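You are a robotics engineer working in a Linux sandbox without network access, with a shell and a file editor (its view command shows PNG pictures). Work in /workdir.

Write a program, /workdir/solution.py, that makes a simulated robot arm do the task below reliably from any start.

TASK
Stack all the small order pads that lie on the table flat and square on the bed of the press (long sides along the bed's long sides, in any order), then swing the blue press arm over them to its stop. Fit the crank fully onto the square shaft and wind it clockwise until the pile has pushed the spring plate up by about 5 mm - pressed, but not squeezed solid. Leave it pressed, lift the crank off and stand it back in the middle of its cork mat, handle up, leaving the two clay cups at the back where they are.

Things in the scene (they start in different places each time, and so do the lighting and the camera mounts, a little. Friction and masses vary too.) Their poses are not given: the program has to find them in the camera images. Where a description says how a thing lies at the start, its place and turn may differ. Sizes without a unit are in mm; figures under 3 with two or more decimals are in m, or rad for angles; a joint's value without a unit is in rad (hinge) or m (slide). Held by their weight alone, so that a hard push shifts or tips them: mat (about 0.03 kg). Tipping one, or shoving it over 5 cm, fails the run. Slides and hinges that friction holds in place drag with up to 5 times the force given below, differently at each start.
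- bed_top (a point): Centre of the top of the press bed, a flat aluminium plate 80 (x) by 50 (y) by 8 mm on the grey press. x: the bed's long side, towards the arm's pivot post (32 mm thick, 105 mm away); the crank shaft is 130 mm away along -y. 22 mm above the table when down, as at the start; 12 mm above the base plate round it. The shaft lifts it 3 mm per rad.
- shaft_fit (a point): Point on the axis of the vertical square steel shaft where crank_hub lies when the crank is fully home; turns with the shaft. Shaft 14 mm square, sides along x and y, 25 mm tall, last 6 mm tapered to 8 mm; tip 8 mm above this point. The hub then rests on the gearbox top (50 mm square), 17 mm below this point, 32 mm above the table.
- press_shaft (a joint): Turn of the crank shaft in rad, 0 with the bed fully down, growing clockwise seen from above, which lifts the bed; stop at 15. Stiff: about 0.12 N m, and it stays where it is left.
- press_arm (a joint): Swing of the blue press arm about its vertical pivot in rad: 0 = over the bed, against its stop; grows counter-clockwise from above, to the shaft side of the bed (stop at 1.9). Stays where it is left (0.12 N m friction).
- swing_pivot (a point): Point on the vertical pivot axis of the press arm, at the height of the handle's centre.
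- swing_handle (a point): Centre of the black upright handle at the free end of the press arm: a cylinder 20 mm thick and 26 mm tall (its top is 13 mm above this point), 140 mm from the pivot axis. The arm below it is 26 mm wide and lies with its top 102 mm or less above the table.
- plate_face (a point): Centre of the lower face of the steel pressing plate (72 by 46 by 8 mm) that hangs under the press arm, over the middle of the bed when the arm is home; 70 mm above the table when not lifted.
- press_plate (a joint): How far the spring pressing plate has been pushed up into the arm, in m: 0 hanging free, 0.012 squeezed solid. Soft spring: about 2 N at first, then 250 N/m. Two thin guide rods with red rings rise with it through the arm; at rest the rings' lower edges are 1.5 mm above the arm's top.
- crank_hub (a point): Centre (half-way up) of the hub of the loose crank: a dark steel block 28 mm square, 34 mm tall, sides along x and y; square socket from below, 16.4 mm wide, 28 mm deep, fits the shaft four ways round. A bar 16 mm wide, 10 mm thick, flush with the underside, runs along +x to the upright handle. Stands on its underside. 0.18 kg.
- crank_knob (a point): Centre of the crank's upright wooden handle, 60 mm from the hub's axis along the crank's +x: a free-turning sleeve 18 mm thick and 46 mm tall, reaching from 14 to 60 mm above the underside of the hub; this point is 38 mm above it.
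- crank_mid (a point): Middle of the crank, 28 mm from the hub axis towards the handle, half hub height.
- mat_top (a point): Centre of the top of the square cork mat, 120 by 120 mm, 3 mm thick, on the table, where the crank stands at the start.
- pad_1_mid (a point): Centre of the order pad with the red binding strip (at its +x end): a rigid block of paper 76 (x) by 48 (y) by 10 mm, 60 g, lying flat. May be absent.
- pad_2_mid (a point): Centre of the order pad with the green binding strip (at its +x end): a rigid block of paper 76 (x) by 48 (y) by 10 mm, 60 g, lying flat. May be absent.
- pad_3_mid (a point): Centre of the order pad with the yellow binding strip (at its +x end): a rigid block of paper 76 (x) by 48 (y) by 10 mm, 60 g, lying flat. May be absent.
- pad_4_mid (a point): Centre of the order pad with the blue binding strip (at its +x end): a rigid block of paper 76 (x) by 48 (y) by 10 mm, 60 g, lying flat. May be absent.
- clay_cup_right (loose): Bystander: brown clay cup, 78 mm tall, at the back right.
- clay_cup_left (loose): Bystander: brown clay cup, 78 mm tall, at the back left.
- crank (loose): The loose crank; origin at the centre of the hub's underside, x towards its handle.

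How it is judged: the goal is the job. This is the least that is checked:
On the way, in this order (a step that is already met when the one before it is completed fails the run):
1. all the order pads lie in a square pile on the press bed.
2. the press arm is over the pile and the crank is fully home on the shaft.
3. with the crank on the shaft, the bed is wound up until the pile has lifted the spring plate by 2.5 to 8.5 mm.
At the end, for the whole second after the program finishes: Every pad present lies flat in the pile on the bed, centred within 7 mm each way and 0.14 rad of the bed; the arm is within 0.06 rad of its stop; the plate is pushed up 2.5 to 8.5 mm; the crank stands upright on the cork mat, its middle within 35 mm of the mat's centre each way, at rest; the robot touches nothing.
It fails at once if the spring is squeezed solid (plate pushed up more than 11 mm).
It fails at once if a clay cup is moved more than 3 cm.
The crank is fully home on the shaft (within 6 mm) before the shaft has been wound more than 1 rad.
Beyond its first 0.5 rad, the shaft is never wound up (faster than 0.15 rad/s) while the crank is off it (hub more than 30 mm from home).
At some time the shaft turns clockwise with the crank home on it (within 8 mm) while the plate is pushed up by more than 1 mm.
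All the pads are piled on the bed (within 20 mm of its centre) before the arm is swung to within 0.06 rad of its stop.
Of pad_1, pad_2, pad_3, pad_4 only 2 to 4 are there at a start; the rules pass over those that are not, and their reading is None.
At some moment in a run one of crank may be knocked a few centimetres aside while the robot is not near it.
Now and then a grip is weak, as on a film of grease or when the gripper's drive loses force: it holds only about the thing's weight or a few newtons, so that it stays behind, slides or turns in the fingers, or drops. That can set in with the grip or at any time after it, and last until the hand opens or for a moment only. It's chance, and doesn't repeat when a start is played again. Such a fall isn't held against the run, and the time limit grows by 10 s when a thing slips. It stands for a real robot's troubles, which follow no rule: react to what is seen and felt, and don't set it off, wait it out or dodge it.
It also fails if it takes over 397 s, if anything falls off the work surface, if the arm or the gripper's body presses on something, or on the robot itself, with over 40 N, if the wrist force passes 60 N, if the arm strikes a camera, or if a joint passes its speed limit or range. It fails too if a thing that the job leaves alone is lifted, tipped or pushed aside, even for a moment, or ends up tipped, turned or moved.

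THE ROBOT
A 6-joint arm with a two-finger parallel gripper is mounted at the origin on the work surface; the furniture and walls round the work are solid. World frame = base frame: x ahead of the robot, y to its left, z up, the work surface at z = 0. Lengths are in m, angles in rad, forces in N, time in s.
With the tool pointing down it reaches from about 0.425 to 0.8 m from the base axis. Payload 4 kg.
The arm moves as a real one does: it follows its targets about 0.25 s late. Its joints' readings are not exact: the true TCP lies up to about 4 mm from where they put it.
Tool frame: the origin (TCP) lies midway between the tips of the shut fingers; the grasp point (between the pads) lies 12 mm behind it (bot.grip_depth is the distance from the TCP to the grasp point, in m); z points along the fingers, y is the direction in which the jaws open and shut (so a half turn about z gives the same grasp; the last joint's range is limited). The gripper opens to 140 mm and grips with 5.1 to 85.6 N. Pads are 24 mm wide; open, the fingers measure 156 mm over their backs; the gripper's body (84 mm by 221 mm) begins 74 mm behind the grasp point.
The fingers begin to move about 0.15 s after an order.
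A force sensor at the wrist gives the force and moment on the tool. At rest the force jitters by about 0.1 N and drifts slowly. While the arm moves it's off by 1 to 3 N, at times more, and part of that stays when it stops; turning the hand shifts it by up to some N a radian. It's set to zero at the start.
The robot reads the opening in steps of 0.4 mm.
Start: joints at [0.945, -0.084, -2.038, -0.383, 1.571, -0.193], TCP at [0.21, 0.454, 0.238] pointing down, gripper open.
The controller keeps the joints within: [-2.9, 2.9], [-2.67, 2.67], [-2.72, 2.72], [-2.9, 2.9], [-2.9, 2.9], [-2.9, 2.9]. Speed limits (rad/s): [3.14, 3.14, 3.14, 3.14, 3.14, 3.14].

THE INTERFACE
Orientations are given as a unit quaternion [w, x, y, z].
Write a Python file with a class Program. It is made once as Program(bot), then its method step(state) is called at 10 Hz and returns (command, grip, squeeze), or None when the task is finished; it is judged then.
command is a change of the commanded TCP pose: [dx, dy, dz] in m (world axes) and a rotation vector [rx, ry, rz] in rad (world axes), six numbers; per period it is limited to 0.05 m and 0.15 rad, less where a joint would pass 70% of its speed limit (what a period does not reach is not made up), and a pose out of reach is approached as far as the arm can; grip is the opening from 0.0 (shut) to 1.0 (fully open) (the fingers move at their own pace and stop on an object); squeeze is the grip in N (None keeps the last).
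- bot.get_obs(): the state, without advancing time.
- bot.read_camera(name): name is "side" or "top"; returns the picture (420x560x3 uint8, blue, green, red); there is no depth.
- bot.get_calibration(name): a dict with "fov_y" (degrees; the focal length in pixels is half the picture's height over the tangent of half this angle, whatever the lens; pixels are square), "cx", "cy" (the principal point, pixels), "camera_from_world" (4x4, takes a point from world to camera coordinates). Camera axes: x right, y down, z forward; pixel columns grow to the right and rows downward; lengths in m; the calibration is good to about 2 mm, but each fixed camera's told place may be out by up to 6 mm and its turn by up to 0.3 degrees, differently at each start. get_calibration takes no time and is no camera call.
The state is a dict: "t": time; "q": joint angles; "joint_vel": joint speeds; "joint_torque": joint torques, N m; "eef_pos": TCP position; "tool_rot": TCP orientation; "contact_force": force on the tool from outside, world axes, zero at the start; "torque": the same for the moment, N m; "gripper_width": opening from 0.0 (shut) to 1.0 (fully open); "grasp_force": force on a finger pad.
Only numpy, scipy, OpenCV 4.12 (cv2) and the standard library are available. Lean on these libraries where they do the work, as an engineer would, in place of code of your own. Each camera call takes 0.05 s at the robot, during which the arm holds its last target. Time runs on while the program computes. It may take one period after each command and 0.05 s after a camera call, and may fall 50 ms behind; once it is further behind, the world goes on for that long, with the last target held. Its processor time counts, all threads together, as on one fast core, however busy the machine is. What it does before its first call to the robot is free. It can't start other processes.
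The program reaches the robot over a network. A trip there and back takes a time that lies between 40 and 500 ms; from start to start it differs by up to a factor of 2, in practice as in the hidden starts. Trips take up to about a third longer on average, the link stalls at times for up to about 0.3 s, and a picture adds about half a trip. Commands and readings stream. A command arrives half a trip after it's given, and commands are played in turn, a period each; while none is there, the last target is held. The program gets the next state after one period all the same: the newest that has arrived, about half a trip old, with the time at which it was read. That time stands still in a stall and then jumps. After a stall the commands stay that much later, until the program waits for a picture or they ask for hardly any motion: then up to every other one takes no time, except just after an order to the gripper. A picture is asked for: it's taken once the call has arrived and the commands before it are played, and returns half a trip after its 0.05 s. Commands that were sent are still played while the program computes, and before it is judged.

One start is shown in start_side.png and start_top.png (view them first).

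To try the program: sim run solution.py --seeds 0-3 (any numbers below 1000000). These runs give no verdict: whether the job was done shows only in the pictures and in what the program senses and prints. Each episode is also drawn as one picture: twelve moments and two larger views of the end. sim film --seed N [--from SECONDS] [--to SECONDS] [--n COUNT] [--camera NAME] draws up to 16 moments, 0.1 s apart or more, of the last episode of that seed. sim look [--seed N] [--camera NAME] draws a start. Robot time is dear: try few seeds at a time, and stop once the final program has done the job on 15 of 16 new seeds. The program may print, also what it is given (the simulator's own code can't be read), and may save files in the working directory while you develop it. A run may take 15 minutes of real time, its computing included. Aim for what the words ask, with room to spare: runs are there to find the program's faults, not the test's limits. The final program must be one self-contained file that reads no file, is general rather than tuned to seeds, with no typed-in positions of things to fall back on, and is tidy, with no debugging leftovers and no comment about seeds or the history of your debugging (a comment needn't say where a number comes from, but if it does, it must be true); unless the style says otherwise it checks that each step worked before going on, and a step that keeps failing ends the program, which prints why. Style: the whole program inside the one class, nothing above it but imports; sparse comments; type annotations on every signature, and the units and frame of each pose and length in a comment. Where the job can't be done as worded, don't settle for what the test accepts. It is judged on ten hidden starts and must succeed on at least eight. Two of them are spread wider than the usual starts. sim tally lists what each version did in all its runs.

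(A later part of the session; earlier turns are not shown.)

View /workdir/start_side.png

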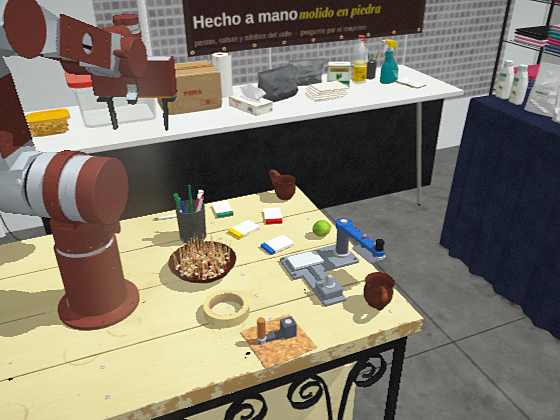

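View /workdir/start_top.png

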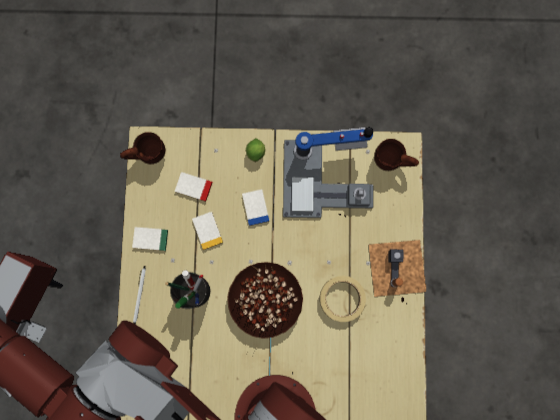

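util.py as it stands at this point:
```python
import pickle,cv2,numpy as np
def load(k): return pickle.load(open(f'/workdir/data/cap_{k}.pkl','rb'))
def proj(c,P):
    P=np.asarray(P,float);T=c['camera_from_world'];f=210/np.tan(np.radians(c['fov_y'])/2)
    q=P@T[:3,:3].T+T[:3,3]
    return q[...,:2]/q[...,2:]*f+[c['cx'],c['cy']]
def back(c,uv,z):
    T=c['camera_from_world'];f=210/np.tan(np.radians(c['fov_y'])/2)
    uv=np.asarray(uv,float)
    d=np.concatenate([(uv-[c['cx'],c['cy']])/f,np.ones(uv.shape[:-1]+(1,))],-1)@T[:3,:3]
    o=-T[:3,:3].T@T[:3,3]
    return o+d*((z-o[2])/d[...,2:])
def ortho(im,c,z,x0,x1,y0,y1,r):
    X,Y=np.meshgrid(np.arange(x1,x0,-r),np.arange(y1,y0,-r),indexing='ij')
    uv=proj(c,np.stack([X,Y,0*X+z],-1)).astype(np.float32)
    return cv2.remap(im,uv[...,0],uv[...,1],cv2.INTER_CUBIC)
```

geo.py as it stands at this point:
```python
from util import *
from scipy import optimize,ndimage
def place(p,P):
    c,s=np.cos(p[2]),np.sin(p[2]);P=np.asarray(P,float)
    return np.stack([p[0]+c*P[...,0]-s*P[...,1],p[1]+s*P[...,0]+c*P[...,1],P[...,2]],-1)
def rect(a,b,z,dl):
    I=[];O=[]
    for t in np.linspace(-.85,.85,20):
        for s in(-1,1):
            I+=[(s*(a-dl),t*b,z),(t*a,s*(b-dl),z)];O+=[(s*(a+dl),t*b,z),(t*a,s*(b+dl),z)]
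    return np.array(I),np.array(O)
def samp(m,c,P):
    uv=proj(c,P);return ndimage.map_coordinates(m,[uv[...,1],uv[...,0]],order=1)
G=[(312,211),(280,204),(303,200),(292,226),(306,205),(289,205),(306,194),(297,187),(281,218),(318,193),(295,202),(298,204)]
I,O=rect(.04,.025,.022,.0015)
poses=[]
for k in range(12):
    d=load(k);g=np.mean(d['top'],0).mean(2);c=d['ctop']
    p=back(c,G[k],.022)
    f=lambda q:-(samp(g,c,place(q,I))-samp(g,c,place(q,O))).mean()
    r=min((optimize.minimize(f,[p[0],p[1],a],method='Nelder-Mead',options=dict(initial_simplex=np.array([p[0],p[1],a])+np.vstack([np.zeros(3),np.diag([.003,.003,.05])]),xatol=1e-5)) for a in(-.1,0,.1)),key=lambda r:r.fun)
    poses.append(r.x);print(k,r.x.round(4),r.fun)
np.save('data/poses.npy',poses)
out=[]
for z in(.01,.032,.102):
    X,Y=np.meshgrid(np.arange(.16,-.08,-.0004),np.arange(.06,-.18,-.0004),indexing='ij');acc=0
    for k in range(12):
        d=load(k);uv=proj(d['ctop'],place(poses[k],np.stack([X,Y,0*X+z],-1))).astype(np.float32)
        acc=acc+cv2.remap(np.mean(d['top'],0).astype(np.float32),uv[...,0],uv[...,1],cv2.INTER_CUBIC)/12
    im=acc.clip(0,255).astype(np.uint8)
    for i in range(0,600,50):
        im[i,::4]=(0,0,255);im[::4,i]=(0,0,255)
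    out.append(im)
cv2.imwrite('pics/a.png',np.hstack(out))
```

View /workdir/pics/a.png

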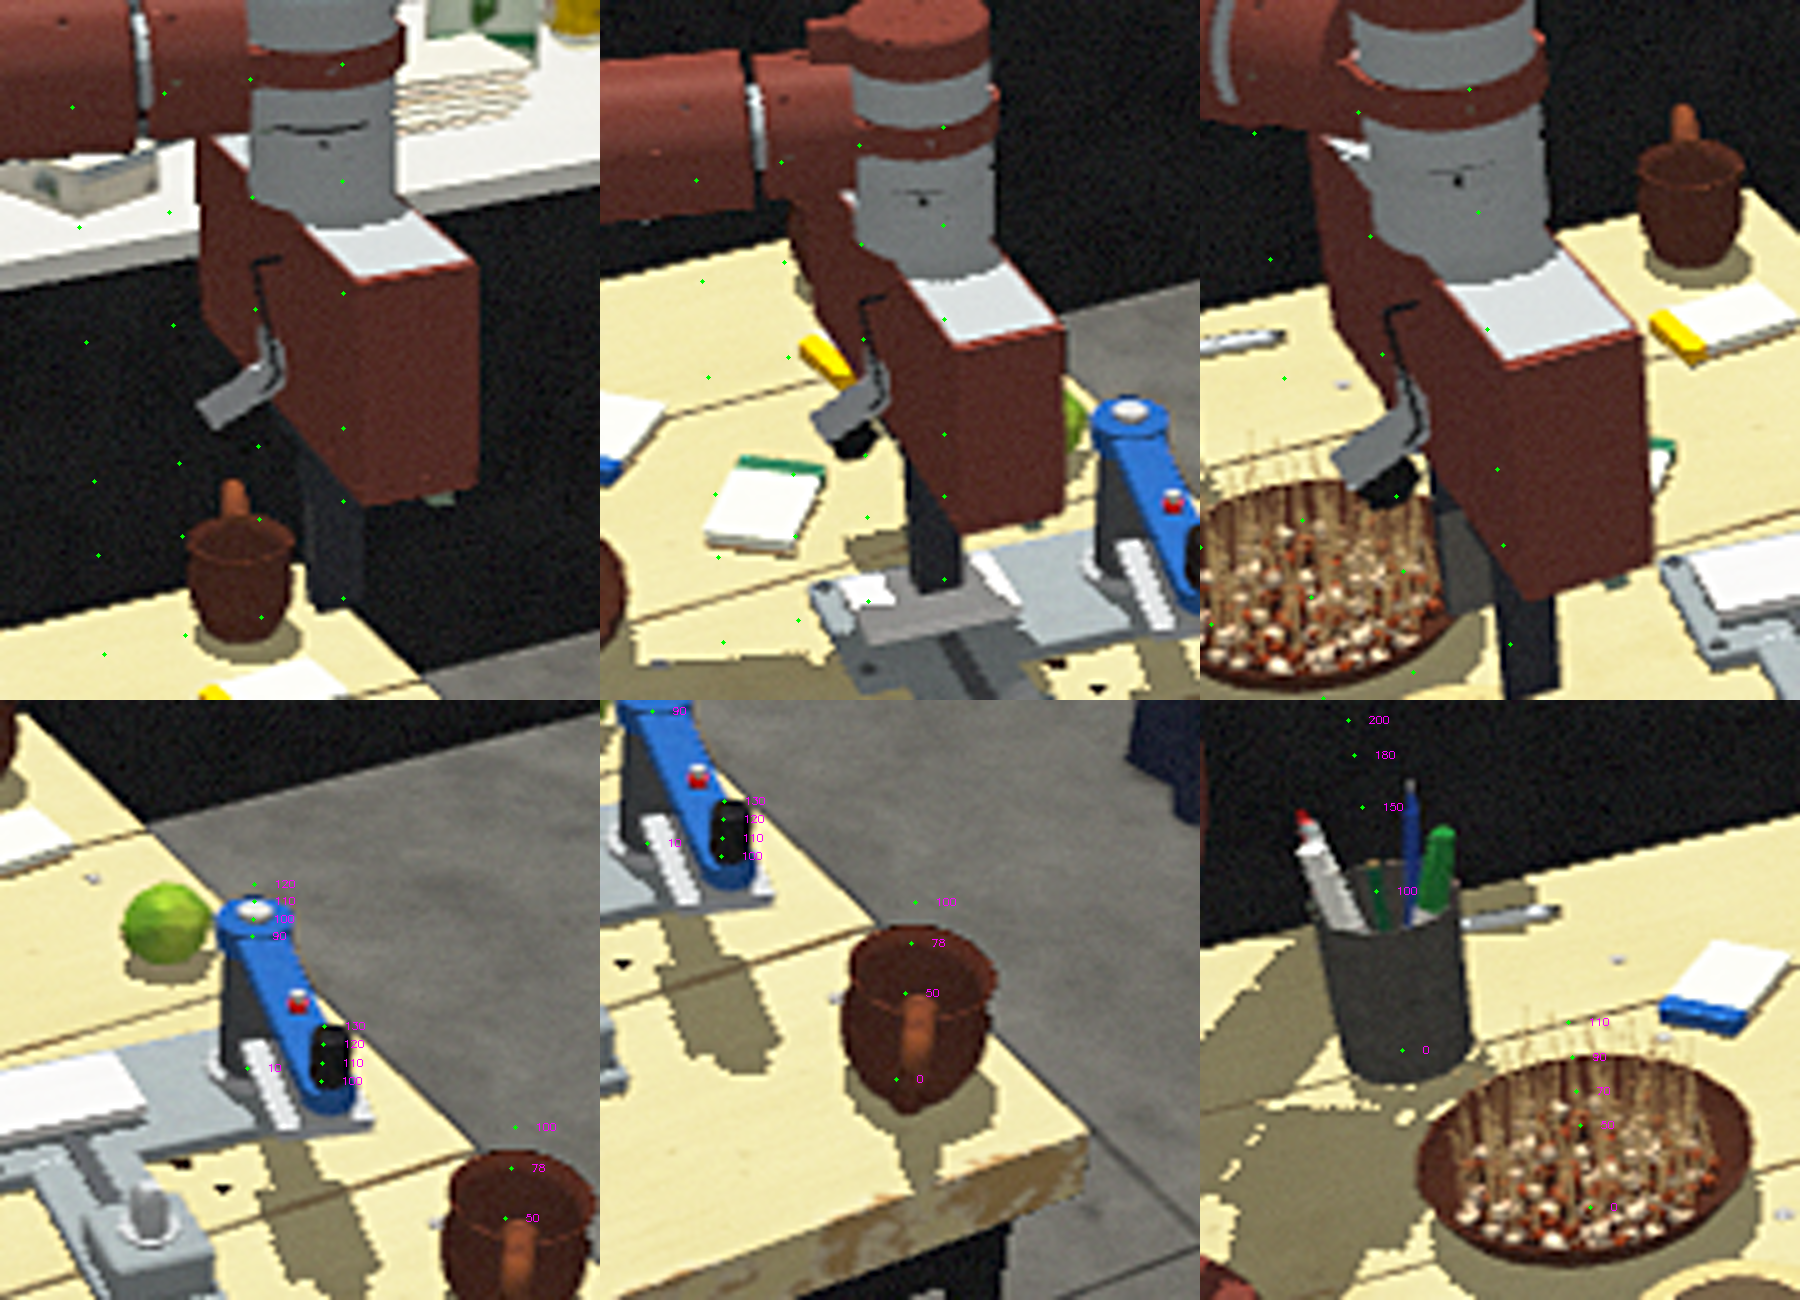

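```bash
cd /workdir; cat > solution.py <<'E'
from collections.abc import Callable, Generator
from itertools import product
from typing import Any

import cv2
import numpy as np
from scipy import ndimage, optimize
from scipy.spatial.transform import Rotation


class Program:
    """Piles the pads on the press, closes it, winds it with the crank and puts the crank back.

    Lengths are in m, angles in rad, forces in N. A pose is (x, y, yaw) on the table, z is up.
    Frames: "seen" is the world as the top camera reports it, "robot" is the world as the joints
    report it (seen + self.offset, found by touch), "press" has its origin under the bed's centre.
    The tool always points down; its yaw is that of its x axis, so the jaws close along yaw + pi/2.
    """

    Act = Generator[np.ndarray, None, Any]

    # Press frame, m; heights are above the table.
    BED_HALF = (0.040, 0.025)
    BED_Z = 0.022
    PIVOT = (0.105, 0.0)
    SHAFT = (0.0, -0.130)
    ROD = (0.022, 0.0)
    GEARBOX_Z = 0.032
    PLATE_Z = 0.070
    ARM_Z = 0.102
    CAP_Z = 0.108
    ARM_LENGTH = 0.140
    LIFT_WANTED = 0.005
    LIFT_PER_RAD = 0.003
    SOCKET_PLAY = 0.19  # rad that the crank turns before it drives the shaft

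    # The thing's own frame, m.
    PAD_HALF = (0.038, 0.024)
    PAD_THICK = 0.010
    STRIP_WIDTH = 0.014
    MAT_Z = 0.003
    HUB_WIDTH = 0.028
    KNOB_X = 0.060
    CRANK_MID_X = 0.028
    PAD_GRIP_Z = 0.002  # fingertips above the underside
    HUB_GRIP_Z = 0.016

    # Tool frame, m.
    STROKE = 0.140
    BODY_HALF = (0.042, 0.111)
    BODY_Z = 0.086

    # Fingertip heights above the table, m.
    TRAVEL_Z = 0.145
    PAD_CARRY_Z = 0.120
    CRANK_CARRY_Z = 0.093

    WRIST_RANGE = 2.72  # rad
    LIGHT, GENTLE, FIRM = 5.1, 16.0, 60.0  # N; a gentle grip slips before a contact gets hard

    def __init__(self, bot: Any) -> None:
        self.bot = bot
        self.cameras = {name: self.camera_matrix(name) for name in ("top", "side")}
        self.state: dict[str, Any] = {}
        self.pos = np.zeros(3)  # commanded TCP, robot frame, m
        self.yaw = 0.0  # commanded tool yaw, rad, not wrapped
        self.opening = self.STROKE  # m
        self.squeeze = self.GENTLE
        self.offset = np.zeros(3)  # robot frame minus seen frame, m
        self.job = self.run()

    def step(self, state: dict[str, Any]) -> tuple[np.ndarray, float, float] | None:
        self.state = state
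        try:
            return next(self.job), self.opening / self.STROKE, self.squeeze
        except StopIteration:
            return None
        except RuntimeError as why:
            self.say(f"giving up: {why}")
            return None

    def say(self, text: str) -> None:
        print(f"[{self.state['t']:5.1f} s] {text}")

    # ---------------------------------------------------------------- the job

    def run(self) -> Act:
        self.pos, self.yaw = self.tcp.copy(), self.tool_yaw()
        self.park = (self.pos.copy(), self.yaw)  # robot frame; the arm hides nothing from here
        self.wrist_bias = self.state["q"][5] + self.yaw - np.arctan2(self.pos[1], self.pos[0])
        self.look()
        self.press = self.find_press()  # pose, seen frame
        self.mat = self.find_mat()  # pose, seen frame
        yield from self.calibrate()
        count = yield from self.stack_pads()
        yield from self.close_press()
        yield from self.probe_shaft(np.pi / 2)
        yield from self.press_pile(count)
        yield from self.return_crank()
        self.say("done")

    def calibrate(self) -> Act:
        """Measures self.offset by feeling the pivot cap, the shaft and the gearbox top."""
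        yaw = self.press[2] + self.find_arm()
        yield from self.probe(self.on_press(self.PIVOT, self.CAP_Z - 0.014), yaw, 0.040)
        yield from self.rise()
        yield from self.probe_shaft(0.0)
        yield from self.open(0.032)
        yield from self.move_z(self.GEARBOX_Z + 0.006)
        touch = yield from self.lower(self.GEARBOX_Z - 0.007, lead=0.0008, limit=3.0)
        if touch is None:
            raise RuntimeError("the gearbox top was not felt")
        self.offset[2] = self.tcp[2] - self.GEARBOX_Z
        self.say(f"camera to robot offset {np.round(self.offset * 1000, 1)} mm")

    def probe_shaft(self, turn: float) -> Act:
        """turn: tool yaw in the press frame, rad."""
        point = self.on_press(self.SHAFT, self.GEARBOX_Z + 0.010)
        yield from self.probe(point, self.press[2] + turn, 0.014)

    def probe(self, point: np.ndarray, yaw: float, size: float) -> Act:
        """Centres the jaws on a fixed part, size m thick, at point (seen frame, m) and
        corrects self.offset along them."""
        yaw = self.reachable_yaws(point, yaw)[0]
        across = np.array([-np.sin(yaw), np.cos(yaw), 0.0])
        self.opening = size + 0.044
        yield from self.hover(point, yaw)
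        yield from self.move_z(point[2])
        zero = yield from self.mean_force()
        yield from self.close(self.LIGHT)
        for _ in range(6):
            push = ((yield from self.mean_force()) - zero) @ across
            slack = max(self.width - size, 0.0) / 2
            if self.width < size / 2:
                break
            if abs(push) < 2.0 and slack < 0.001:
                self.offset += across * ((self.tcp - point - self.offset) @ across)
                yield from self.open(size + 0.020)
                return
            shift = (self.tcp - self.pos) @ across + np.sign(push) * slack
            yield from self.glide(self.pos + shift * across, self.yaw, 0.03)
            yield from self.wait(8)
        raise RuntimeError("the press was not felt where it was seen")

    def stack_pads(self) -> Act:
        """Returns the number of pads piled."""
        loose = self.find_pads(self.PAD_THICK)  # colour -> last known pose, seen frame
        if len(loose) < 2:
            raise RuntimeError("fewer than two pads were found")
        homes = dict(loose)
        pile: list[str] = []
        stray = None
        for _ in range(len(homes) + 8):
            top = self.BED_Z + self.PAD_THICK * len(pile)
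            plans = {c: self.plan_pad_grasp(c, loose, top) for c in ([stray] if stray else loose)}
            colour = min(plans, key=lambda c: plans[c]["cost"])
            away = np.hypot(*(loose[colour] - self.press)[:2])
            if pile and 0.012 < away < 0.060:
                # It fell on the pile: clear it off, so that the pad under it can be checked.
                yield from self.carry_pad(loose[colour], plans[colour], homes[colour], 0.0)
            else:
                yield from self.carry_pad(loose[colour], plans[colour], self.press, top)
            yield from self.survey()
            stray = self.review_pile(colour, pile, loose)
            if not loose:
                return len(pile)
        raise RuntimeError("the pads would not stay in a square pile")

    def review_pile(self, moved: str, pile: list[str], loose: dict[str, np.ndarray]) -> str | None:
        """Updates pile and loose (poses, seen frame); returns the pad to deal with next, if any."""
        top = self.BED_Z + self.PAD_THICK * len(pile)
        on_table = self.find_pads(self.PAD_THICK)
        loose.update({c: pose for c, pose in on_table.items() if c not in pile})
        pose = self.find_pad(moved, top + self.PAD_THICK)
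        if pose is None:
            raise RuntimeError(f"the {moved} pad is lost from sight")
        error = self.relative(self.press, pose)
        error[2] = self.wrap(2 * error[2]) / 2
        self.say(f"{moved} pad is {np.round(error[:2] * 1000, 1)} mm, {error[2]:.2f} rad off the bed")
        if self.is_square(pose):
            pile.append(moved)
            del loose[moved]
            return None
        if np.all(np.abs(error[:2]) < self.BED_HALF):
            loose[moved] = pose
        elif pile and np.hypot(*error[:2]) > 0.080:
            under = self.find_pad(pile[-1], top)
            if under is not None and not self.is_square(under, slack=1.25):
                moved = pile.pop()
                loose[moved] = under
        return moved

    def is_square(self, pad: np.ndarray, slack: float = 1.0) -> bool:
        """pad: pose, seen frame."""
        x, y, yaw = self.relative(self.press, pad)
        return max(abs(x), abs(y)) < 0.004 * slack and abs(np.sin(yaw)) < 0.08 * slack

    def plan_pad_grasp(self, colour: str, loose: dict[str, np.ndarray], top: float) -> dict[str, Any]:
        """The grasp that best clears everything. loose: poses, seen frame; top: pile height, m.

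        In the result "grip" is the tool's pose in the pad's frame and "z" its height, m."""
        pad = loose[colour]
        # Boxes as (pose in the seen frame, half sizes, height), m.
        boxes = [(pose, self.PAD_HALF, self.PAD_THICK) for c, pose in loose.items() if c != colour]
        for centre, half, z in (((0.039, 0), (0.091, 0.045), 0.010), ((0, -0.1), (0.028, 0.064), 0.016),
                                ((0, 0), self.BED_HALF, top), (self.SHAFT, (0.025, 0.025), 0.057),
                                (self.PIVOT, (0.020, 0.020), self.CAP_Z)):
            boxes.append((self.compose(self.press, (*centre, 0)), half, z))
        base = max([z for pose, half, z in boxes if self.gap(pose, half, pad[None]) < 0], default=0.0)
        flat = all(self.gap(pose, half, self.place(pad, self.grid(self.PAD_HALF, 0))) > 0
                   for pose, half, _ in boxes)
        clutter, tall = self.obstacle_distances([(pad, self.PAD_HALF, self.PAD_THICK), *boxes])
        arm = self.place(self.arm_pose(self.find_arm()), self.grid((0.085, 0.020), 0) + (0.065, 0, 0))
        body = np.vstack([self.grid(self.BODY_HALF, 0), self.grid((0.020, 0.020), 0) - (0.058, 0, 0),
                          self.grid((0.020, 0.020), 0) + (0.058, 0, 0)])
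        grips = [(x, 0, 0) for x in (0, -0.01, 0.01, -0.02, 0.02)]
        grips += [(0, y, np.pi / 2) for y in (0, -0.008, 0.008)]
        plans = []
        for grip, room in product(grips, (0.009, 0.006)):
            size = 2 * self.PAD_HALF[0 if grip[2] else 1]
            tool = self.compose(pad, grip)
            finger = self.grid((0.012, 0.004), 0) + (0, size / 2 + room + 0.004, 0)
            fingers = self.place(tool, np.vstack([finger, -finger]))
            gaps = [(self.gap(pose, half, fingers), z) for pose, half, z in boxes if z > base]
            floor = max([z for gap, z in gaps if gap < 0.003], default=base)
            finger_gap = min([gap for gap, _ in gaps]
                             + [self.sample(clutter, fingers + (0, 0, z)).min() for z in (0.005, 0.05)])
            body_gap = self.sample(tall, self.place(tool, body) + (0, 0, 0.1)).min() - 0.025
            if floor + self.BODY_Z < self.CAP_Z + 0.004:
                body_gap = min(body_gap, self.gap(tool, self.BODY_HALF, arm) + 0.008)
            cost = (8 * (floor - base) + 4 * max(0.008 - finger_gap, 0) + 4 * max(0.020 - body_gap, 0)
                    + 0.4 * np.hypot(*grip[:2]) + 0.006 * grip[2] - 2 * room)
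            plans.append({"cost": cost, "grip": grip, "size": size, "room": room,
                          "z": floor + self.PAD_GRIP_Z, "flat": flat})
        return min(plans, key=lambda plan: plan["cost"])

    def carry_pad(self, pad: np.ndarray, plan: dict[str, Any], goal: np.ndarray, z: float) -> Act:
        """Moves a pad from pose pad to pose goal (seen frame) on a surface z m high."""
        pick = self.compose(pad, plan["grip"])
        drops = [self.compose(goal + (0, 0, turn), plan["grip"]) for turn in (0, np.pi)]
        pick_yaw, drop = self.plan_yaws(pick, drops)
        self.opening = plan["size"] + 2 * plan["room"]
        yield from self.hover(pick, pick_yaw)
        if plan["flat"]:
            yield from self.move_z(plan["z"])
        else:
            yield from self.feel_down(plan["z"], 0.012)
        if not (yield from self.grasp(plan["size"], self.GENTLE)):
            self.say("the pad was not gripped")
            return
        yield from self.rise(self.PAD_CARRY_Z)
        yield from self.hover(drop, drop[2], self.PAD_CARRY_Z, speed=0.2)
        z += self.PAD_GRIP_Z + 0.001
        if plan["grip"][2] and goal is self.press:
            z = max(z, self.CAP_Z + 0.005 - self.BODY_Z)  # the body reaches over the pivot cap
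        if self.holds(plan["size"]):
            yield from self.move_z(z + 0.008)
        if self.holds(plan["size"]):
            yield from self.lower(z, lead=0.005, limit=5.0)
        else:
            self.say("the pad slipped out")
        yield from self.open(plan["size"] + 0.014)

    def close_press(self) -> Act:
        """Swings the arm to its stop by its handle."""
        def handle(angle: float) -> np.ndarray:
            """Grip point, seen frame, m."""
            return self.place(self.arm_pose(angle), np.array([self.ARM_LENGTH, 0, self.ARM_Z + 0.008]))

        for attempt in range(5):
            angle = self.find_arm()
            self.say(f"press arm at {angle:.3f} rad")
            if angle < 0.025:
                return
            if attempt == 4:
                break
            end = -0.012 * (attempt + 1)
            yaw = next(y for y in self.reachable_yaws(handle(angle), self.press[2] + angle)
                       if abs(self.wrist(handle(0), y - angle)) < self.WRIST_RANGE)
            self.opening = 0.044
            yield from self.hover(handle(angle), yaw)
            yield from self.move_z(handle(angle)[2])
            if (yield from self.grasp(0.020, self.GENTLE)):
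                zero = yield from self.mean_force()
                for a in angle + (end - angle) * self.ramp((angle - end) / 0.45):
                    if np.linalg.norm(self.force - zero) > 25:
                        break
                    yield self.command(handle(a) + self.offset, yaw + a - angle)
                yield from self.wait(9)
                yield from self.open(0.044)
            yield from self.survey()
        raise RuntimeError("the press arm would not reach its stop")

    def press_pile(self, count: int) -> Act:
        """Fits the crank and winds until the pile of count pads has lifted the plate."""
        rise = self.PLATE_Z + self.LIFT_WANTED - self.BED_Z - count * self.PAD_THICK
        ring = self.ring_height()
        start = yield from self.fit_crank()  # crank yaw, rad; from here on not wrapped
        goal = start - rise / self.LIFT_PER_RAD - self.SOCKET_PLAY
        angle, held = start, True
        for _ in range(5):
            angle = yield from self.wind(angle, goal, held)
            held = False
            yield from self.survey()
            crank = self.find_crank(self.GEARBOX_Z)
            if crank is None or not self.on_shaft(crank):
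                raise RuntimeError("the crank came off the shaft")
            angle += self.wrap(crank[2] - angle)
            lift = self.LIFT_WANTED + (goal - angle) * self.LIFT_PER_RAD
            seen = self.ring_height() - ring
            self.say(f"plate lifted {lift * 1000:.1f} mm by the turns, {seen * 1000:.1f} mm by its ring")
            if angle < goal + 0.3:
                return
        raise RuntimeError("the shaft could not be wound far enough")

    def fit_crank(self) -> Act:
        """Ends holding the crank home on the shaft; returns the crank's yaw, rad."""
        shaft = self.on_press(self.SHAFT, self.GEARBOX_Z)
        seat = np.array([*shaft[:2], self.press[2] - np.pi / 2])  # handle towards the side camera
        for attempt in range(6):
            if attempt:
                yield from self.survey()
            yaw = yield from self.pick_crank(seat)
            if yaw is None:
                continue
            yield from self.hover(seat, yaw, self.CRANK_CARRY_Z, speed=0.12)
            if self.crank_in_hand(seat) and (yield from self.slide_on()) and self.crank_in_hand(seat):
                self.say("crank is home on the shaft")
                return seat[2]
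            self.say("the crank did not go on")
            yield from self.move_z(self.CRANK_CARRY_Z, speed=0.04)
            if self.holds(self.HUB_WIDTH):
                rest = self.rest_pose()
                yield from self.set_crank_down(rest, self.yaw + self.wrap(rest[2] - seat[2]))
        raise RuntimeError("the crank could not be fitted")

    def slide_on(self) -> Act:
        """Lowers the held crank over the shaft, giving way to its taper; True once it is home."""
        home = self.GEARBOX_Z + self.HUB_GRIP_Z
        yield from self.move_z(home + 0.028, speed=0.05)
        for _ in range(8):
            touch = yield from self.lower(home - 0.002, lead=0.003, limit=7.0)
            if not self.holds(self.HUB_WIDTH):
                return False
            if self.tcp[2] - self.offset[2] < home + 0.002:
                yield from self.move_z(max(self.tcp[2] - self.offset[2], home) + 0.0005)
                return True
            if touch is None:
                return False
            aside = 0.001 * touch[:2] / max(np.linalg.norm(touch[:2]), 1.0)
            yield from self.glide(self.pos + (*aside, 0.0005), self.yaw, 0.02)
            yield from self.settle()
        return False

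    def wind(self, angle: float, goal: float, held: bool) -> Act:
        """Turns the crank by its hub from yaw angle down to goal (rad, not wrapped), in strokes.
        Returns the yaw reached, and stops early if the hub slips."""
        shaft = self.on_press(self.SHAFT, self.GEARBOX_Z + self.HUB_GRIP_Z + 0.0005)
        centre = shaft + self.offset
        while angle > goal + 0.01:
            if not held:
                yaw = max(self.reachable_yaws(shaft, angle))
                self.opening = 0.056
                if np.linalg.norm(self.pos - centre) > 0.01:
                    yield from self.hover(shaft, yaw)
                    yield from self.move_z(shaft[2])
                else:
                    yield from self.glide(centre, yaw)  # the open fingers pass between hub and handle
                    yield from self.settle()
            if not (yield from self.grasp(self.HUB_WIDTH, self.FIRM)):
                break
            zero = yield from self.mean_force()
            first, width = self.yaw, self.width
            turn = min(angle - goal, self.WRIST_RANGE - self.wrist(shaft, first))
            slipped = False
            for share in np.r_[self.ramp(turn / 0.7), np.ones(8)]:
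                slipped = abs(self.width - width) > 0.002 or np.linalg.norm(self.force - zero) > 30
                if slipped:
                    break
                yield self.command(centre, first - turn * share)
            angle -= first - self.yaw
            yield from self.open(0.056)
            held = False
            if slipped:
                self.say("the hub slipped while winding")
                break
        return angle

    def return_crank(self) -> Act:
        for attempt in range(7):
            crank = self.find_crank(self.MAT_Z)
            if crank is not None:
                error = self.relative(self.mat, self.compose(crank, (self.CRANK_MID_X, 0, 0)))[:2]
                self.say(f"crank is {np.round(error * 1000)} mm off the mat's centre")
                if np.abs(error).max() < 0.015:
                    return
            if attempt == 6:
                break
            rest = self.rest_pose()
            yaw = yield from self.pick_crank(rest)
            if yaw is not None:
                yield from self.set_crank_down(rest, yaw)
            yield from self.survey()
            self.mat = self.find_mat()
        raise RuntimeError("the crank could not be stood on its mat")

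    def rest_pose(self) -> np.ndarray:
        """The crank's pose (seen frame) when centred on the mat, handle towards the robot."""
        yaw = np.arctan2(-self.mat[1], -self.mat[0]) + np.pi / 4
        return self.compose(np.array([*self.mat[:2], yaw]), (-self.CRANK_MID_X, 0, 0))

    def pick_crank(self, goal: np.ndarray) -> Act:
        """Lifts the crank from where the last look shows it. Returns the tool yaw (rad) that
        gives it the pose goal (seen frame), or None if it was not lifted."""
        crank, z = self.find_crank(self.GEARBOX_Z), self.GEARBOX_Z
        fitted = crank is not None and self.on_shaft(crank)
        if fitted:
            crank[:2] = self.on_press(self.SHAFT, z)[:2]
        else:
            crank, z = self.find_crank(self.MAT_Z), self.MAT_Z
        if crank is None:
            raise RuntimeError("the crank is not seen standing upright")
        before = self.knob_shift(crank, z, self.pictures["side"])
        if not fitted and before is not None:
            self.side_bias = before  # pixels
        yaw, drop = self.plan_yaws(crank, [goal])
        self.opening = 0.052
        yield from self.hover(crank, yaw)
        on_mat = self.gap(self.mat, (0.06, 0.06), crank[None]) < 0
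        if not fitted and before is not None:
            now = self.knob_shift(crank, z, self.bot.read_camera("side"))
            if now is None or np.linalg.norm(now - before) > 1.5:
                self.say("the crank has moved")
                return None
        if fitted or on_mat:
            yield from self.move_z(z + self.HUB_GRIP_Z)
        else:
            yield from self.feel_down(z + self.HUB_GRIP_Z, 0.016)
        if not (yield from self.grasp(self.HUB_WIDTH, self.GENTLE)):
            self.say("the crank was not gripped")
            return None
        yield from self.move_z(self.CRANK_CARRY_Z, speed=0.03 if fitted else 0.08)
        if not self.holds(self.HUB_WIDTH):
            self.say("the crank slipped out")
            return None
        return drop[2]

    def set_crank_down(self, rest: np.ndarray, yaw: float) -> Act:
        """rest: the crank's pose, seen frame; yaw: the tool's, rad."""
        z = self.MAT_Z + self.HUB_GRIP_Z
        yield from self.hover(rest, yaw, self.CRANK_CARRY_Z, speed=0.12)
        if self.holds(self.HUB_WIDTH):
            yield from self.move_z(z + 0.020, speed=0.06)
            yield from self.lower(z - 0.001, lead=0.005, limit=10.0)
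        else:
            self.say("the crank slipped out")
        yield from self.open(0.052)

    def crank_in_hand(self, pose: np.ndarray) -> bool:
        """Whether the crank still hangs level in the fingers at pose (seen frame)."""
        if not self.holds(self.HUB_WIDTH):
            return False
        z = self.tcp[2] - self.offset[2] - self.HUB_GRIP_Z
        shift = self.knob_shift(pose, z, self.bot.read_camera("side"))
        self.say(f"knob {shift} {self.side_bias}")
        return shift is not None and np.linalg.norm(shift - self.side_bias) < 2.5

    def on_shaft(self, crank: np.ndarray) -> bool:
        """crank: pose, seen frame."""
        return np.linalg.norm(self.relative(self.press, crank)[:2] - self.SHAFT) < 0.005

    # ---------------------------------------------------------------- motion

    @property
    def tcp(self) -> np.ndarray:
        """Robot frame, m."""
        return np.asarray(self.state["eef_pos"])

    @property
    def force(self) -> np.ndarray:
        return np.asarray(self.state["contact_force"])

    @property
    def width(self) -> float:
        """Between the fingers, m."""
        return self.state["gripper_width"] * self.STROKE

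    def tool_rotation(self) -> Rotation:
        return Rotation.from_quat(self.state["tool_rot"], scalar_first=True)

    def tool_yaw(self) -> float:
        x_axis = self.tool_rotation().apply([1, 0, 0])
        return float(np.arctan2(x_axis[1], x_axis[0]))

    def wrist(self, point: np.ndarray, yaw: float) -> float:
        """The last joint's angle (rad) with the tool over point (m, either world frame)."""
        return self.wrist_bias + np.arctan2(point[1], point[0]) - yaw

    def reachable_yaws(self, point: np.ndarray, yaw: float) -> list[float]:
        """Tool yaws (rad) that give the same grasp over point (m), nearest first."""
        yaws = self.wrap(yaw) + np.pi * np.arange(-2, 3)
        return sorted((y for y in yaws if abs(self.wrist(point, y)) < self.WRIST_RANGE),
                      key=lambda y: abs(y - self.yaw))

    def plan_yaws(self, pick: np.ndarray, drops: list[np.ndarray]) -> tuple[float, np.ndarray]:
        """The tool yaw (rad) at pick and the tool pose at one of drops (poses, seen frame)
        that need the least turning."""
        options = []
        for first, drop, laps in product(self.reachable_yaws(pick, pick[2]), drops, (0, -1, 1)):
            last = first + self.wrap(drop[2] - pick[2]) + 2 * np.pi * laps
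            if abs(self.wrist(drop, last)) < self.WRIST_RANGE:
                options.append((2 * abs(last - first) + abs(first - self.yaw), first, [*drop[:2], last]))
        _, first, drop = min(options)
        return first, np.array(drop)

    def command(self, pos: np.ndarray, yaw: float) -> np.ndarray:
        """The command that takes the target to pos (robot frame, m) and yaw (rad)."""
        change = np.r_[pos - self.pos, 0, 0, yaw - self.yaw]
        self.pos, self.yaw = np.array(pos), yaw
        return change

    def wait(self, periods: int) -> Act:
        for _ in range(periods):
            yield np.zeros(6)

    def mean_force(self) -> Act:
        readings = []
        for _ in range(3):
            yield np.zeros(6)
            readings.append(self.force)
        return np.mean(readings, axis=0)

    @staticmethod
    def ramp(seconds: float) -> np.ndarray:
        """A smooth rise to 1, one value a period."""
        u = np.linspace(0, 1, max(int(np.ceil(seconds * 10)), 3) + 1)[1:]
        return u * u * (3 - 2 * u)

    def glide(self, pos: np.ndarray, yaw: float, speed: float = 0.28) -> Act:
        """To pos (robot frame, m) on an arc round the base, at a mean speed in m/s."""
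        start, end = (np.array([np.hypot(p[0], p[1]), np.arctan2(p[1], p[0]), p[2], y])
                      for p, y in ((self.pos, self.yaw), (pos, yaw)))
        span = end - start
        length = np.linalg.norm(span[:3] * (1, max(start[0], end[0]), 1))
        for share in self.ramp(max(length / speed, abs(span[3]) / 0.95, np.sqrt(length * 4))):
            radius, bearing, z, turn = start + share * span
            yield self.command(np.array([radius * np.cos(bearing), radius * np.sin(bearing), z]), turn)

    def settle(self, tolerance: float = 0.0005) -> Act:
        """Waits until the arm is within tolerance (m) of its target; False if it stops short."""
        still, last = 0, self.state
        for _ in range(50):
            turn = abs(self.wrap(self.tool_yaw() - self.yaw))
            if max(np.linalg.norm(self.tcp - self.pos), 0.05 * turn) < tolerance:
                return True
            yield np.zeros(6)
            if self.state["t"] > last["t"]:
                still = still + 1 if np.abs(self.state["q"] - last["q"]).max() < 3e-4 else 0
                last = self.state
            if still > 8:
                break
        return False

    def hover(self, point: np.ndarray, yaw: float, z: float = TRAVEL_Z, speed: float = 0.28) -> Act:
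        """Goes to z m above the table over point (seen frame, m)."""
        goal = np.array([point[0], point[1], z]) + self.offset
        yield from self.rise(z)
        for _ in range(3):
            yield from self.glide(goal, yaw, speed)
            if (yield from self.settle(0.001)):
                return
            # The controller's target differs from the sum of the commands: take it from the arm.
            self.pos = self.tcp.copy()
            down = Rotation.from_euler("xz", [np.pi, self.yaw])
            yield np.r_[0, 0, 0, (down * self.tool_rotation().inv()).as_rotvec()]
        raise RuntimeError(f"{np.round(goal, 3)} is out of reach")

    def rise(self, z: float = TRAVEL_Z) -> Act:
        """Straight up to at least z m above the table."""
        if self.pos[2] < z + self.offset[2] - 0.001:
            yield from self.glide(np.r_[self.pos[:2], z + self.offset[2]], self.yaw, 0.18)

    def move_z(self, z: float, speed: float = 0.12) -> Act:
        """Straight to z m above the table."""
        yield from self.glide(np.r_[self.pos[:2], z + self.offset[2]], self.yaw, speed)
        yield from self.settle()

    def lower(self, z: float, lead: float, limit: float) -> Act:
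        """Creeps down to z m above the table, the target at most lead m ahead of the arm.
        Stops at a force over limit and returns it (robot axes), else None."""
        z += self.offset[2]
        zero = yield from self.mean_force()
        for _ in range(250):
            touch = self.force - zero
            if np.linalg.norm(touch) > limit:
                yield self.command(np.r_[self.pos[:2], self.tcp[2]], self.yaw)
                yield from self.wait(7)
                return touch
            if self.tcp[2] < z + 0.0004:
                break
            target = min(self.pos[2], max(z, self.tcp[2] - lead, self.pos[2] - lead / 5))
            yield self.command(np.r_[self.pos[:2], target], self.yaw)
        return None

    def feel_down(self, z: float, doubt: float) -> Act:
        """Lowers the open fingers to z m above the table, feeling the last doubt m of the way."""
        yield from self.move_z(z + doubt)
        if (yield from self.lower(z, lead=0.001, limit=3.0)) is not None:
            yield from self.move_z(self.tcp[2] - self.offset[2] + 0.001)

    def open(self, opening: float) -> Act:
        """opening: m."""
        self.opening = opening
        for _ in range(30):
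            yield np.zeros(6)
            if abs(self.width - opening) < 0.002:
                return

    def close(self, squeeze: float) -> Act:
        self.opening, self.squeeze = 0.0, squeeze
        for _ in range(20):
            yield np.zeros(6)
            if self.state["grasp_force"] > 0.5 * squeeze or self.width < 0.002:
                break
        yield from self.wait(2)

    def grasp(self, size: float, squeeze: float) -> Act:
        """Closes on a thing size m thick; lets go again and returns False if the grip is wrong."""
        opening = max(self.opening, size + 0.012)
        yield from self.close(squeeze)
        if self.holds(size) and self.state["grasp_force"] > 0.4 * squeeze:
            return True
        yield from self.open(opening)
        return False

    def holds(self, size: float) -> bool:
        """size: m."""
        return abs(self.width - size) < 0.004

    def survey(self) -> Act:
        """Gets out of the cameras' way and looks."""
        yield from self.rise()
        yield from self.glide(*self.park)
        yield from self.settle(0.02)
        self.look()

    # ---------------------------------------------------------------- geometry

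    @staticmethod
    def wrap(angle: float) -> float:
        return (angle + np.pi) % (2 * np.pi) - np.pi

    @staticmethod
    def place(pose: np.ndarray, points: np.ndarray) -> np.ndarray:
        """Points (m) from the frame of pose to the frame pose is given in."""
        c, s = np.cos(pose[2]), np.sin(pose[2])
        return points @ np.array([[c, s, 0], [-s, c, 0], [0, 0, 1]]) + (pose[0], pose[1], 0)

    def compose(self, pose: np.ndarray, local: tuple[float, float, float]) -> np.ndarray:
        """The pose local, given in the frame of pose, in the frame pose is given in."""
        return self.place(pose, np.array(local, float)) + (0, 0, pose[2])

    def relative(self, frame: np.ndarray, pose: np.ndarray) -> np.ndarray:
        """pose in the frame of the pose frame."""
        return self.place(np.array([0, 0, -frame[2]]), pose - frame)

    def on_press(self, point: tuple[float, float], z: float) -> np.ndarray:
        """A press frame point in the seen frame, m."""
        return self.place(self.press, np.array([*point, z]))

    def arm_pose(self, angle: float) -> np.ndarray:
        """Seen frame: origin on the pivot, x along the press arm."""
        return self.compose(self.press, (*self.PIVOT, np.pi + angle))

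    def gap(self, pose: np.ndarray, half: tuple[float, float], points: np.ndarray) -> float:
        """Least distance (m, negative inside) from a rectangle at pose to points in the same frame."""
        return float((np.abs(self.relative(pose, points)[:, :2]) - half).max(axis=1).min())

    @staticmethod
    def grid(half: tuple[float, float], z: float) -> np.ndarray:
        """Points (m) that fill a rectangle round the origin at height z."""
        x, y = (np.linspace(-h, h, int(h / 0.002) + 2) for h in half)
        return np.array(np.meshgrid(x, y, z)).reshape(3, -1).T

    @staticmethod
    def edges(corners: list[tuple[float, float]], z: float) -> np.ndarray:
        """Pairs of points (m) just left and right of a line of corners at height z."""
        pairs = []
        for a, b in zip(np.array(corners[:-1]), np.array(corners[1:])):
            length = np.linalg.norm(b - a)
            left = np.array([a[1] - b[1], b[0] - a[0]]) * 0.0015 / length
            count = int(length / 0.003) + 1
            for point in a + np.outer((np.arange(count) + 0.5) / count, b - a):
                pairs.append([[*(point + left), z], [*(point - left), z]])
        return np.array(pairs)

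    def box_edges(self, x0: float, x1: float, y: float, z: float) -> np.ndarray:
        """Pairs of points (m) inside and outside the rectangle x0..x1, -y..y."""
        return self.edges([(x0, -y), (x1, -y), (x1, y), (x0, y), (x0, -y)], z)

    @staticmethod
    def circle(x: float, radius: float, z: float) -> np.ndarray:
        """Points (m) round (x, 0, z)."""
        a = np.linspace(0, 2 * np.pi, 16, endpoint=False)
        return np.c_[x + radius * np.cos(a), radius * np.sin(a), np.full(16, z)]

    # ---------------------------------------------------------------- vision

    def camera_matrix(self, name: str) -> np.ndarray:
        """3x4, from world (m) to pixels."""
        cal = self.bot.get_calibration(name)
        focal = 210 / np.tan(np.radians(cal["fov_y"]) / 2)
        inner = np.array([[focal, 0, cal["cx"]], [0, focal, cal["cy"]], [0, 0, 1]])
        return inner @ np.asarray(cal["camera_from_world"])[:3]

    def project(self, points: np.ndarray, camera: str = "top") -> np.ndarray:
        """Seen frame (m) to pixels."""
        rays = points @ self.cameras[camera][:, :3].T + self.cameras[camera][:, 3]
        return rays[..., :2] / rays[..., 2:]

    def unproject(self, pixels: np.ndarray, z: float) -> np.ndarray:
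        """Top camera pixels to (x, y) at height z, seen frame, m."""
        plane = self.cameras["top"] @ np.array([[1, 0, 0], [0, 1, 0], [0, 0, z], [0, 0, 1]])
        pixels = np.asarray(pixels, float)
        return cv2.perspectiveTransform(pixels.reshape(-1, 1, 2), np.linalg.inv(plane)).reshape(pixels.shape)

    def sample(self, image: np.ndarray, points: np.ndarray) -> np.ndarray:
        """A top camera map's values at points (seen frame, m)."""
        pixels = self.project(points)
        return ndimage.map_coordinates(image, [pixels[..., 1], pixels[..., 0]], order=1, mode="nearest")

    def look(self) -> None:
        """Takes both pictures and makes log colour maps relative to the table top."""
        self.pictures = {name: self.bot.read_camera(name) for name in ("top", "side")}
        blue, green, red = cv2.split(np.log(self.pictures["top"].astype(np.float32) + 8))
        warm, ruddy, light = (red + green) / 2 - blue, red - green, (red + green + blue) / 3
        wood = (warm > 0.18) & (warm < 0.6) & (np.abs(ruddy) < 0.2) & (light > np.percentile(light, 70))
        self.warm, self.ruddy, self.light = (m - np.median(m[wood]) for m in (warm, ruddy, light))
        self.grey = self.soft(-self.warm, 0.08, 0.26) * self.soft(-np.abs(self.ruddy), -0.35, -0.22)
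        self.paper = self.grey * self.soft(self.light, -0.22, -0.04)
        self.colours = {
            "red": self.soft(self.ruddy, 0.3, 0.8) * self.soft(self.light, -1.3, -1.0),
            "green": self.soft(-self.ruddy, 0.2, 0.5) * self.soft(self.warm, -0.75, -0.55)
            * self.soft(-self.warm, -0.1, 0.1),
            "yellow": self.soft(self.warm, 0.25, 0.65) * self.soft(-np.abs(self.ruddy), -0.45, -0.3),
            "blue": self.soft(-self.warm, 0.6, 1.0),
        }
        self.table = np.zeros(wood.shape, np.uint8)
        boards = cv2.morphologyEx(wood.astype(np.uint8), cv2.MORPH_OPEN, np.ones((7, 7)))
        cv2.fillConvexPoly(self.table, cv2.convexHull(cv2.findNonZero(boards)), 1)

    @staticmethod
    def soft(values: np.ndarray, low: float, high: float) -> np.ndarray:
        return np.clip((values - low) / (high - low), 0, 1)

    @staticmethod
    def blobs(mask: np.ndarray, least: int, most: int) -> list[np.ndarray]:
        """Pixel lists of the blobs with an area in a range, largest first."""
        count, labels, stats, _ = cv2.connectedComponentsWithStats(mask.astype(np.uint8))
        found = [np.argwhere(labels == i)[:, ::-1] for i in range(1, count) if least <= stats[i, 4] <= most]
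        return sorted(found, key=len, reverse=True)

    def contrast(self, pose: np.ndarray, model: list[tuple[np.ndarray, np.ndarray]]) -> float:
        """Mean step across a model's edges at pose (seen frame); model: (map, point pairs)."""
        steps = [self.sample(image, self.place(pose, pairs)) @ (1, -1) for image, pairs in model]
        return float(np.concatenate(steps).mean())

    @staticmethod
    def refine(score: Callable[[np.ndarray], float], pose: np.ndarray) -> np.ndarray:
        """The pose near pose with the highest score."""
        for size in (1.0, 0.4):
            simplex = pose + size * np.vstack([np.zeros(3), np.diag([0.002, 0.002, 0.04])])
            pose = optimize.minimize(lambda p: -score(p), pose, method="Nelder-Mead", options={
                "initial_simplex": simplex, "xatol": 2e-4, "fatol": 1e-3, "maxfev": 120}).x
        return pose

    def find_press(self) -> np.ndarray:
        """Pose, seen frame."""
        arms = self.blobs(self.colours["blue"] > 0.5, 400, 3000)
        if not arms:
            raise RuntimeError("the press arm is not seen")
        arm = np.zeros(self.warm.shape, bool)
        arm[arms[0][:, 1], arms[0][:, 0]] = True
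        depth = ndimage.distance_transform_edt(ndimage.binary_fill_holes(arm))
        pivot = self.unproject(np.argwhere(depth > depth.max() - 1).mean(axis=0)[::-1], self.ARM_Z)
        outline = [(0.110, 0.045), (-0.052, 0.045), (-0.052, -0.045), (-0.028, -0.045), (-0.028, -0.164),
                   (0.028, -0.164), (0.028, -0.045), (0.070, -0.045)]
        bed = self.box_edges(-self.BED_HALF[0], *self.BED_HALF, self.BED_Z)
        model = [(self.grey, self.edges(outline, 0.005)), (2 * self.soft(self.light, -0.6, 0.2), bed)]
        starts = [self.compose(np.array([*pivot, yaw]), (-self.PIVOT[0], 0, 0))
                  for yaw in np.arange(-np.pi, np.pi, 0.015)]
        pose = self.refine(lambda p: self.contrast(p, model), max(starts, key=lambda p: self.contrast(p, model)))
        if self.contrast(pose, model) < 0.3:
            raise RuntimeError("the press is not seen")
        return pose

    def find_arm(self) -> float:
        """The press arm's swing, rad."""
        sides = [(self.colours["blue"], self.edges([(x0, y), (x1, y)], self.ARM_Z - 0.006))
                 for x0, x1, y in ((0.03, 0.13, -0.013), (0.13, 0.03, 0.013))]
        angles = np.arange(-0.1, 2.0, 0.04)
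        spine = self.grid((0.05, 0.012), self.ARM_Z) + (0.08, 0, 0)
        rough = max(angles, key=lambda a: self.sample(self.colours["blue"], self.place(self.arm_pose(a), spine)).mean())
        return float(max(rough + np.arange(-0.05, 0.05, 0.002), key=lambda a: self.contrast(self.arm_pose(a), sides)))

    def find_pads(self, z: float) -> dict[str, np.ndarray]:
        """Poses (seen frame) of the pads in view, their tops taken as z m high."""
        poses = {colour: self.find_pad(colour, z) for colour in self.colours}
        return {colour: pose for colour, pose in poses.items() if pose is not None}

    def find_pad(self, colour: str, z: float) -> np.ndarray | None:
        """Pose (seen frame) of a pad whose top is z m high."""
        (length, width), strip = self.PAD_HALF, self.colours[colour]
        z -= self.PAD_THICK / 2
        seam = length - self.STRIP_WIDTH
        sheet = self.grid((0.027, 0.020), z) - (0.007, 0, 0)
        band = self.grid((0.004, 0.020), z) + (length - 0.007, 0, 0)
        model = [(strip, self.box_edges(seam, length, width, z)),
                 (0.4 * self.paper, self.box_edges(-length, seam, width, z))]

        def match(pose: np.ndarray) -> float:
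            return min(self.sample(self.paper, self.place(pose, sheet)).mean(),
                       self.sample(strip, self.place(pose, band)).mean())

        starts = []
        for blob in self.blobs(strip > 0.5, 50, 260):
            points = self.unproject(blob, z)
            axis = np.linalg.eigh(np.cov(points.T))[1][:, 0]
            for way in (axis, -axis):
                centre = points.mean(axis=0) - way * (length - self.STRIP_WIDTH / 2)
                starts.append(np.array([*centre, np.arctan2(way[1], way[0])]))
        if not starts or match(best := max(starts, key=match)) < 0.4:
            return None
        return self.refine(lambda p: self.contrast(p, model), best)

    def find_mat(self) -> np.ndarray:
        """Pose, seen frame."""
        cork = self.soft(self.ruddy, 0.08, 0.22) * self.soft(self.warm, 0.0, 0.15) * self.soft(-self.ruddy, -0.6, -0.45)
        mask = cv2.morphologyEx((cv2.blur(cork, (3, 3)) > 0.6).astype(np.uint8), cv2.MORPH_OPEN, np.ones((5, 5)))
        model = [(cork, self.box_edges(-0.06, 0.06, 0.06, self.MAT_Z))]
        poses = []
        for blob in self.blobs(mask, 1000, 5000):
            centre, _, degrees = cv2.minAreaRect(self.unproject(blob, self.MAT_Z).astype(np.float32))
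            poses.append(self.refine(lambda p: self.contrast(p, model), np.array([*centre, np.radians(degrees)])))
        poses = [pose for pose in poses if self.contrast(pose, model) > 0.25]
        if not poses:
            raise RuntimeError("the cork mat is not seen")
        return max(poses, key=lambda p: self.contrast(p, model))

    def find_crank(self, z: float) -> np.ndarray | None:
        """Pose (seen frame) of the upright crank, its underside taken as z m high."""
        steel = self.soft(-self.warm, 0.0, 0.25) * self.soft(-self.light, 0.35, 0.7) * (1 - self.colours["blue"])
        wood = self.soft(self.ruddy, 0.15, 0.45) * self.soft(self.light, -1.2, -0.9)
        shine = self.soft(self.light, -0.9, -0.1)
        hub, disc = self.circle(0, 0.011, z + 0.034), self.circle(0, 0.003, z + 0.034)
        bar = self.grid((0.008, 0.004), z + 0.010) + (0.032, 0, 0)
        knob = self.circle(self.KNOB_X, 0.004, z + 0.060)
        sides = [(steel, self.edges([(x0, y), (x1, y)], z + 0.005))
                 for x0, x1, y in ((0.02, 0.046, -0.008), (0.046, 0.02, 0.008))]

        def match(pose: np.ndarray) -> float:
            parts = ((steel, hub), (shine, disc), (steel, bar), (wood, knob))
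            return float(np.prod([self.sample(image, self.place(pose, pts)).mean() for image, pts in parts]))

        spots = self.light - cv2.medianBlur(self.pictures["top"], 11).astype(np.float32).mean(axis=2) * 0
        spots = (shine > 0.55) & (self.warm < -0.1) & (cv2.blur(steel, (13, 13)) > 0.4)
        starts = []
        for blob in self.blobs(spots, 10, 50):
            x, y = self.unproject(blob.mean(axis=0), z + 0.034)
            if min(np.hypot(x - near[0], y - near[1]) for near in (self.mat, self.press)) < 0.22:
                starts += [np.array([x, y, yaw]) for yaw in np.arange(-np.pi, np.pi, 0.06)]
        if not starts or match(best := max(starts, key=match)) < 0.25:
            return None
        rim = np.stack([self.circle(0, r, z + 0.034) for r in (0.005, 0.008)], axis=1)
        return self.refine(lambda p: self.contrast(p, [(4 * shine, rim), *sides]), best)

    def knob_shift(self, crank: np.ndarray, z: float, picture: np.ndarray) -> np.ndarray | None:
        """Pixels from where the side picture should show the crank's handle to where it does.
        crank: pose, seen frame; z: height of its underside, m."""
        zoom, reach = 4, 12
        rims = np.vstack([self.circle(self.KNOB_X, 0.009, z + h) for h in (0.014, 0.060)])
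        outline = self.project(self.place(crank, rims), "side")
        corner = np.floor(outline.min(axis=0)) - 3
        size = (np.ceil(outline.max(axis=0)) + 4 - corner).astype(int)
        template = np.zeros(size[::-1] * zoom, np.float32)
        cv2.fillConvexPoly(template, cv2.convexHull(np.round((outline - corner + 0.5) * zoom - 0.5).astype(np.int32)), 1)
        patch = cv2.getRectSubPix(picture, tuple(size + 2 * reach), tuple(corner + (size - 1) / 2))
        blue, green, red = cv2.split(np.log(patch.astype(np.float32) + 15))
        wood = np.clip(np.minimum(red - green, green - blue), 0.1, 0.6)
        scores = cv2.matchTemplate(cv2.resize(wood, None, fx=zoom, fy=zoom), template, cv2.TM_CCOEFF_NORMED)
        _, score, _, where = cv2.minMaxLoc(scores)
        self.knob_score = score
        return np.array(where) / zoom - reach if score > 0.45 else None

    def ring_height(self) -> float:
        """Height (m, up to a constant) of the inner guide rod's red ring, from the side camera."""
        low, high = (self.project(self.on_press(self.ROD, self.ARM_Z + h), "side") for h in (0.004, 0.014))
        patch = cv2.getRectSubPix(self.pictures["side"], (17, 21), tuple(np.round(low)))
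        blue, green, red = cv2.split(patch.astype(np.float32))
        weight = np.maximum(red - np.maximum(green, blue) - 30, 0)
        if weight.sum() < 50:
            return np.nan
        return ndimage.center_of_mass(weight)[0] * 0.010 / (high[1] - low[1])

    def obstacle_distances(self, known: list[tuple[np.ndarray, tuple[float, float], float]]) -> list[np.ndarray]:
        """Top camera maps of the distance (m) to any clutter and to tall clutter (the dark pen cup).
        known: boxes to leave out, as (pose in the seen frame, half sizes, height), m."""
        free = cv2.erode(self.table, np.ones((7, 7)))
        for pose, half, z in known:
            points = np.vstack([self.grid((half[0] + 0.005, half[1] + 0.005), h) for h in (0, z)])
            cv2.fillConvexPoly(free, cv2.convexHull(np.round(self.project(self.place(pose, points))).astype(np.int32)), 0)
        clutter = free & (np.hypot(self.warm, self.ruddy) > 0.28)
        clutter = cv2.morphologyEx(clutter, cv2.MORPH_OPEN, np.ones((4, 4)))
        dark = free & (self.light < -0.9) & (self.ruddy < 0.2) & (self.warm < -0.1)
        dark = cv2.morphologyEx(dark, cv2.MORPH_CLOSE, np.ones((9, 9)))
        tall = np.zeros_like(free)
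        for blob in self.blobs(cv2.morphologyEx(dark, cv2.MORPH_OPEN, np.ones((3, 3))), 500, 5000):
            cv2.fillConvexPoly(tall, cv2.convexHull(blob.astype(np.int32)), 1)
        pixel = np.linalg.norm(np.diff(self.unproject([[280, 210], [281, 210]], 0.05), axis=0))
        return [cv2.distanceTransform(1 - mask, cv2.DIST_L2, 5) * pixel for mask in (clutter, tall)]
E
sed -i '/spots = self.light - cv2.medianBlur/d' solution.py
cat > off.py <<'E'
from util import *
import time,sys,importlib
from solution import Program
np.set_printoptions(precision=3,suppress=True,linewidth=200)
class Bot:
    def __init__(s,d): s.d=d
    def get_calibration(s,n): return s.d['c'+n]
    def read_camera(s,n): return s.d[n][0]
def mk(d):
    p=Program(Bot(d));p.state={'t':0};p.look();return p
def poly(p,im,pose,half,z,col,S=3):
    c=np.array([[-1,-1],[1,-1],[1,1],[-1,1]])*half
    uv=p.project(p.place(pose,np.c_[c,np.full(4,z)]))
    cv2.polylines(im,[np.round(((uv+.5)*S-.5)*16).astype(np.int32)],True,col,1,cv2.LINE_AA,4)
if __name__=='__main__':
  P=np.load('data/poses.npy');ims=[]
  for k in range(12):
    d=load(k);t=time.time();p=mk(d);p.press=p.find_press();p.mat=p.find_mat();a=p.find_arm();pads=p.find_pads(.01);cr=p.find_crank(.003);t=time.time()-t
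    t2=time.time();plans={c:p.plan_pad_grasp(c,pads,.022) for c in pads};t2=time.time()-t2
    print(k,f'{t:.2f} {t2:.2f}',(p.press-P[k])*1e3,f'arm {a:.2f}',list(pads),cr,p.knob_shift(cr,.003,d['side'][0]) if cr is not None else None,round(p.knob_score,2),[(round(v['cost']*1e3),np.round(v['grip'],2).tolist(),v['room']) for v in plans.values()])
    im=cv2.resize(d['top'][0],None,fx=3,fy=3,interpolation=cv2.INTER_CUBIC)
    poly(p,im,p.press,p.BED_HALF,.022,(0,0,255));poly(p,im,p.mat,(.06,.06),.003,(0,0,255))
    poly(p,im,p.compose(p.arm_pose(a),(.07,0,0)),(.07,.013),.1,(0,255,255))
    for c,q in pads.items():
        poly(p,im,q,p.PAD_HALF,.01,(255,0,255));v=plans[c];tool=p.compose(q,v['grip'])
        poly(p,im,tool,p.BODY_HALF,.1,(255,128,0))
        for s in(-1,1): poly(p,im,p.compose(tool,(0,s*(v['size']/2+v['room']+.004),0)),(.012,.004),0,(0,0,0))
    if cr is not None: poly(p,im,cr,(.014,.014),.037,(0,255,0));poly(p,im,p.compose(cr,(.06,0,0)),(.009,.009),.063,(0,255,0))
    cl,tall=p.obstacle_distances([]);tl=cv2.resize(tall,None,fx=3,fy=3);im[(tl>.024)&(tl<.026)]=(0,0,255)
    ims.append(cv2.resize(im[330:1080,300:1350],None,fx=.6,fy=.6,interpolation=cv2.INTER_AREA))
  cv2.imwrite('pics/a.png',np.vstack([np.hstack(ims[i:i+3]) for i in range(0,12,3)]))
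E
python3 off.py
```

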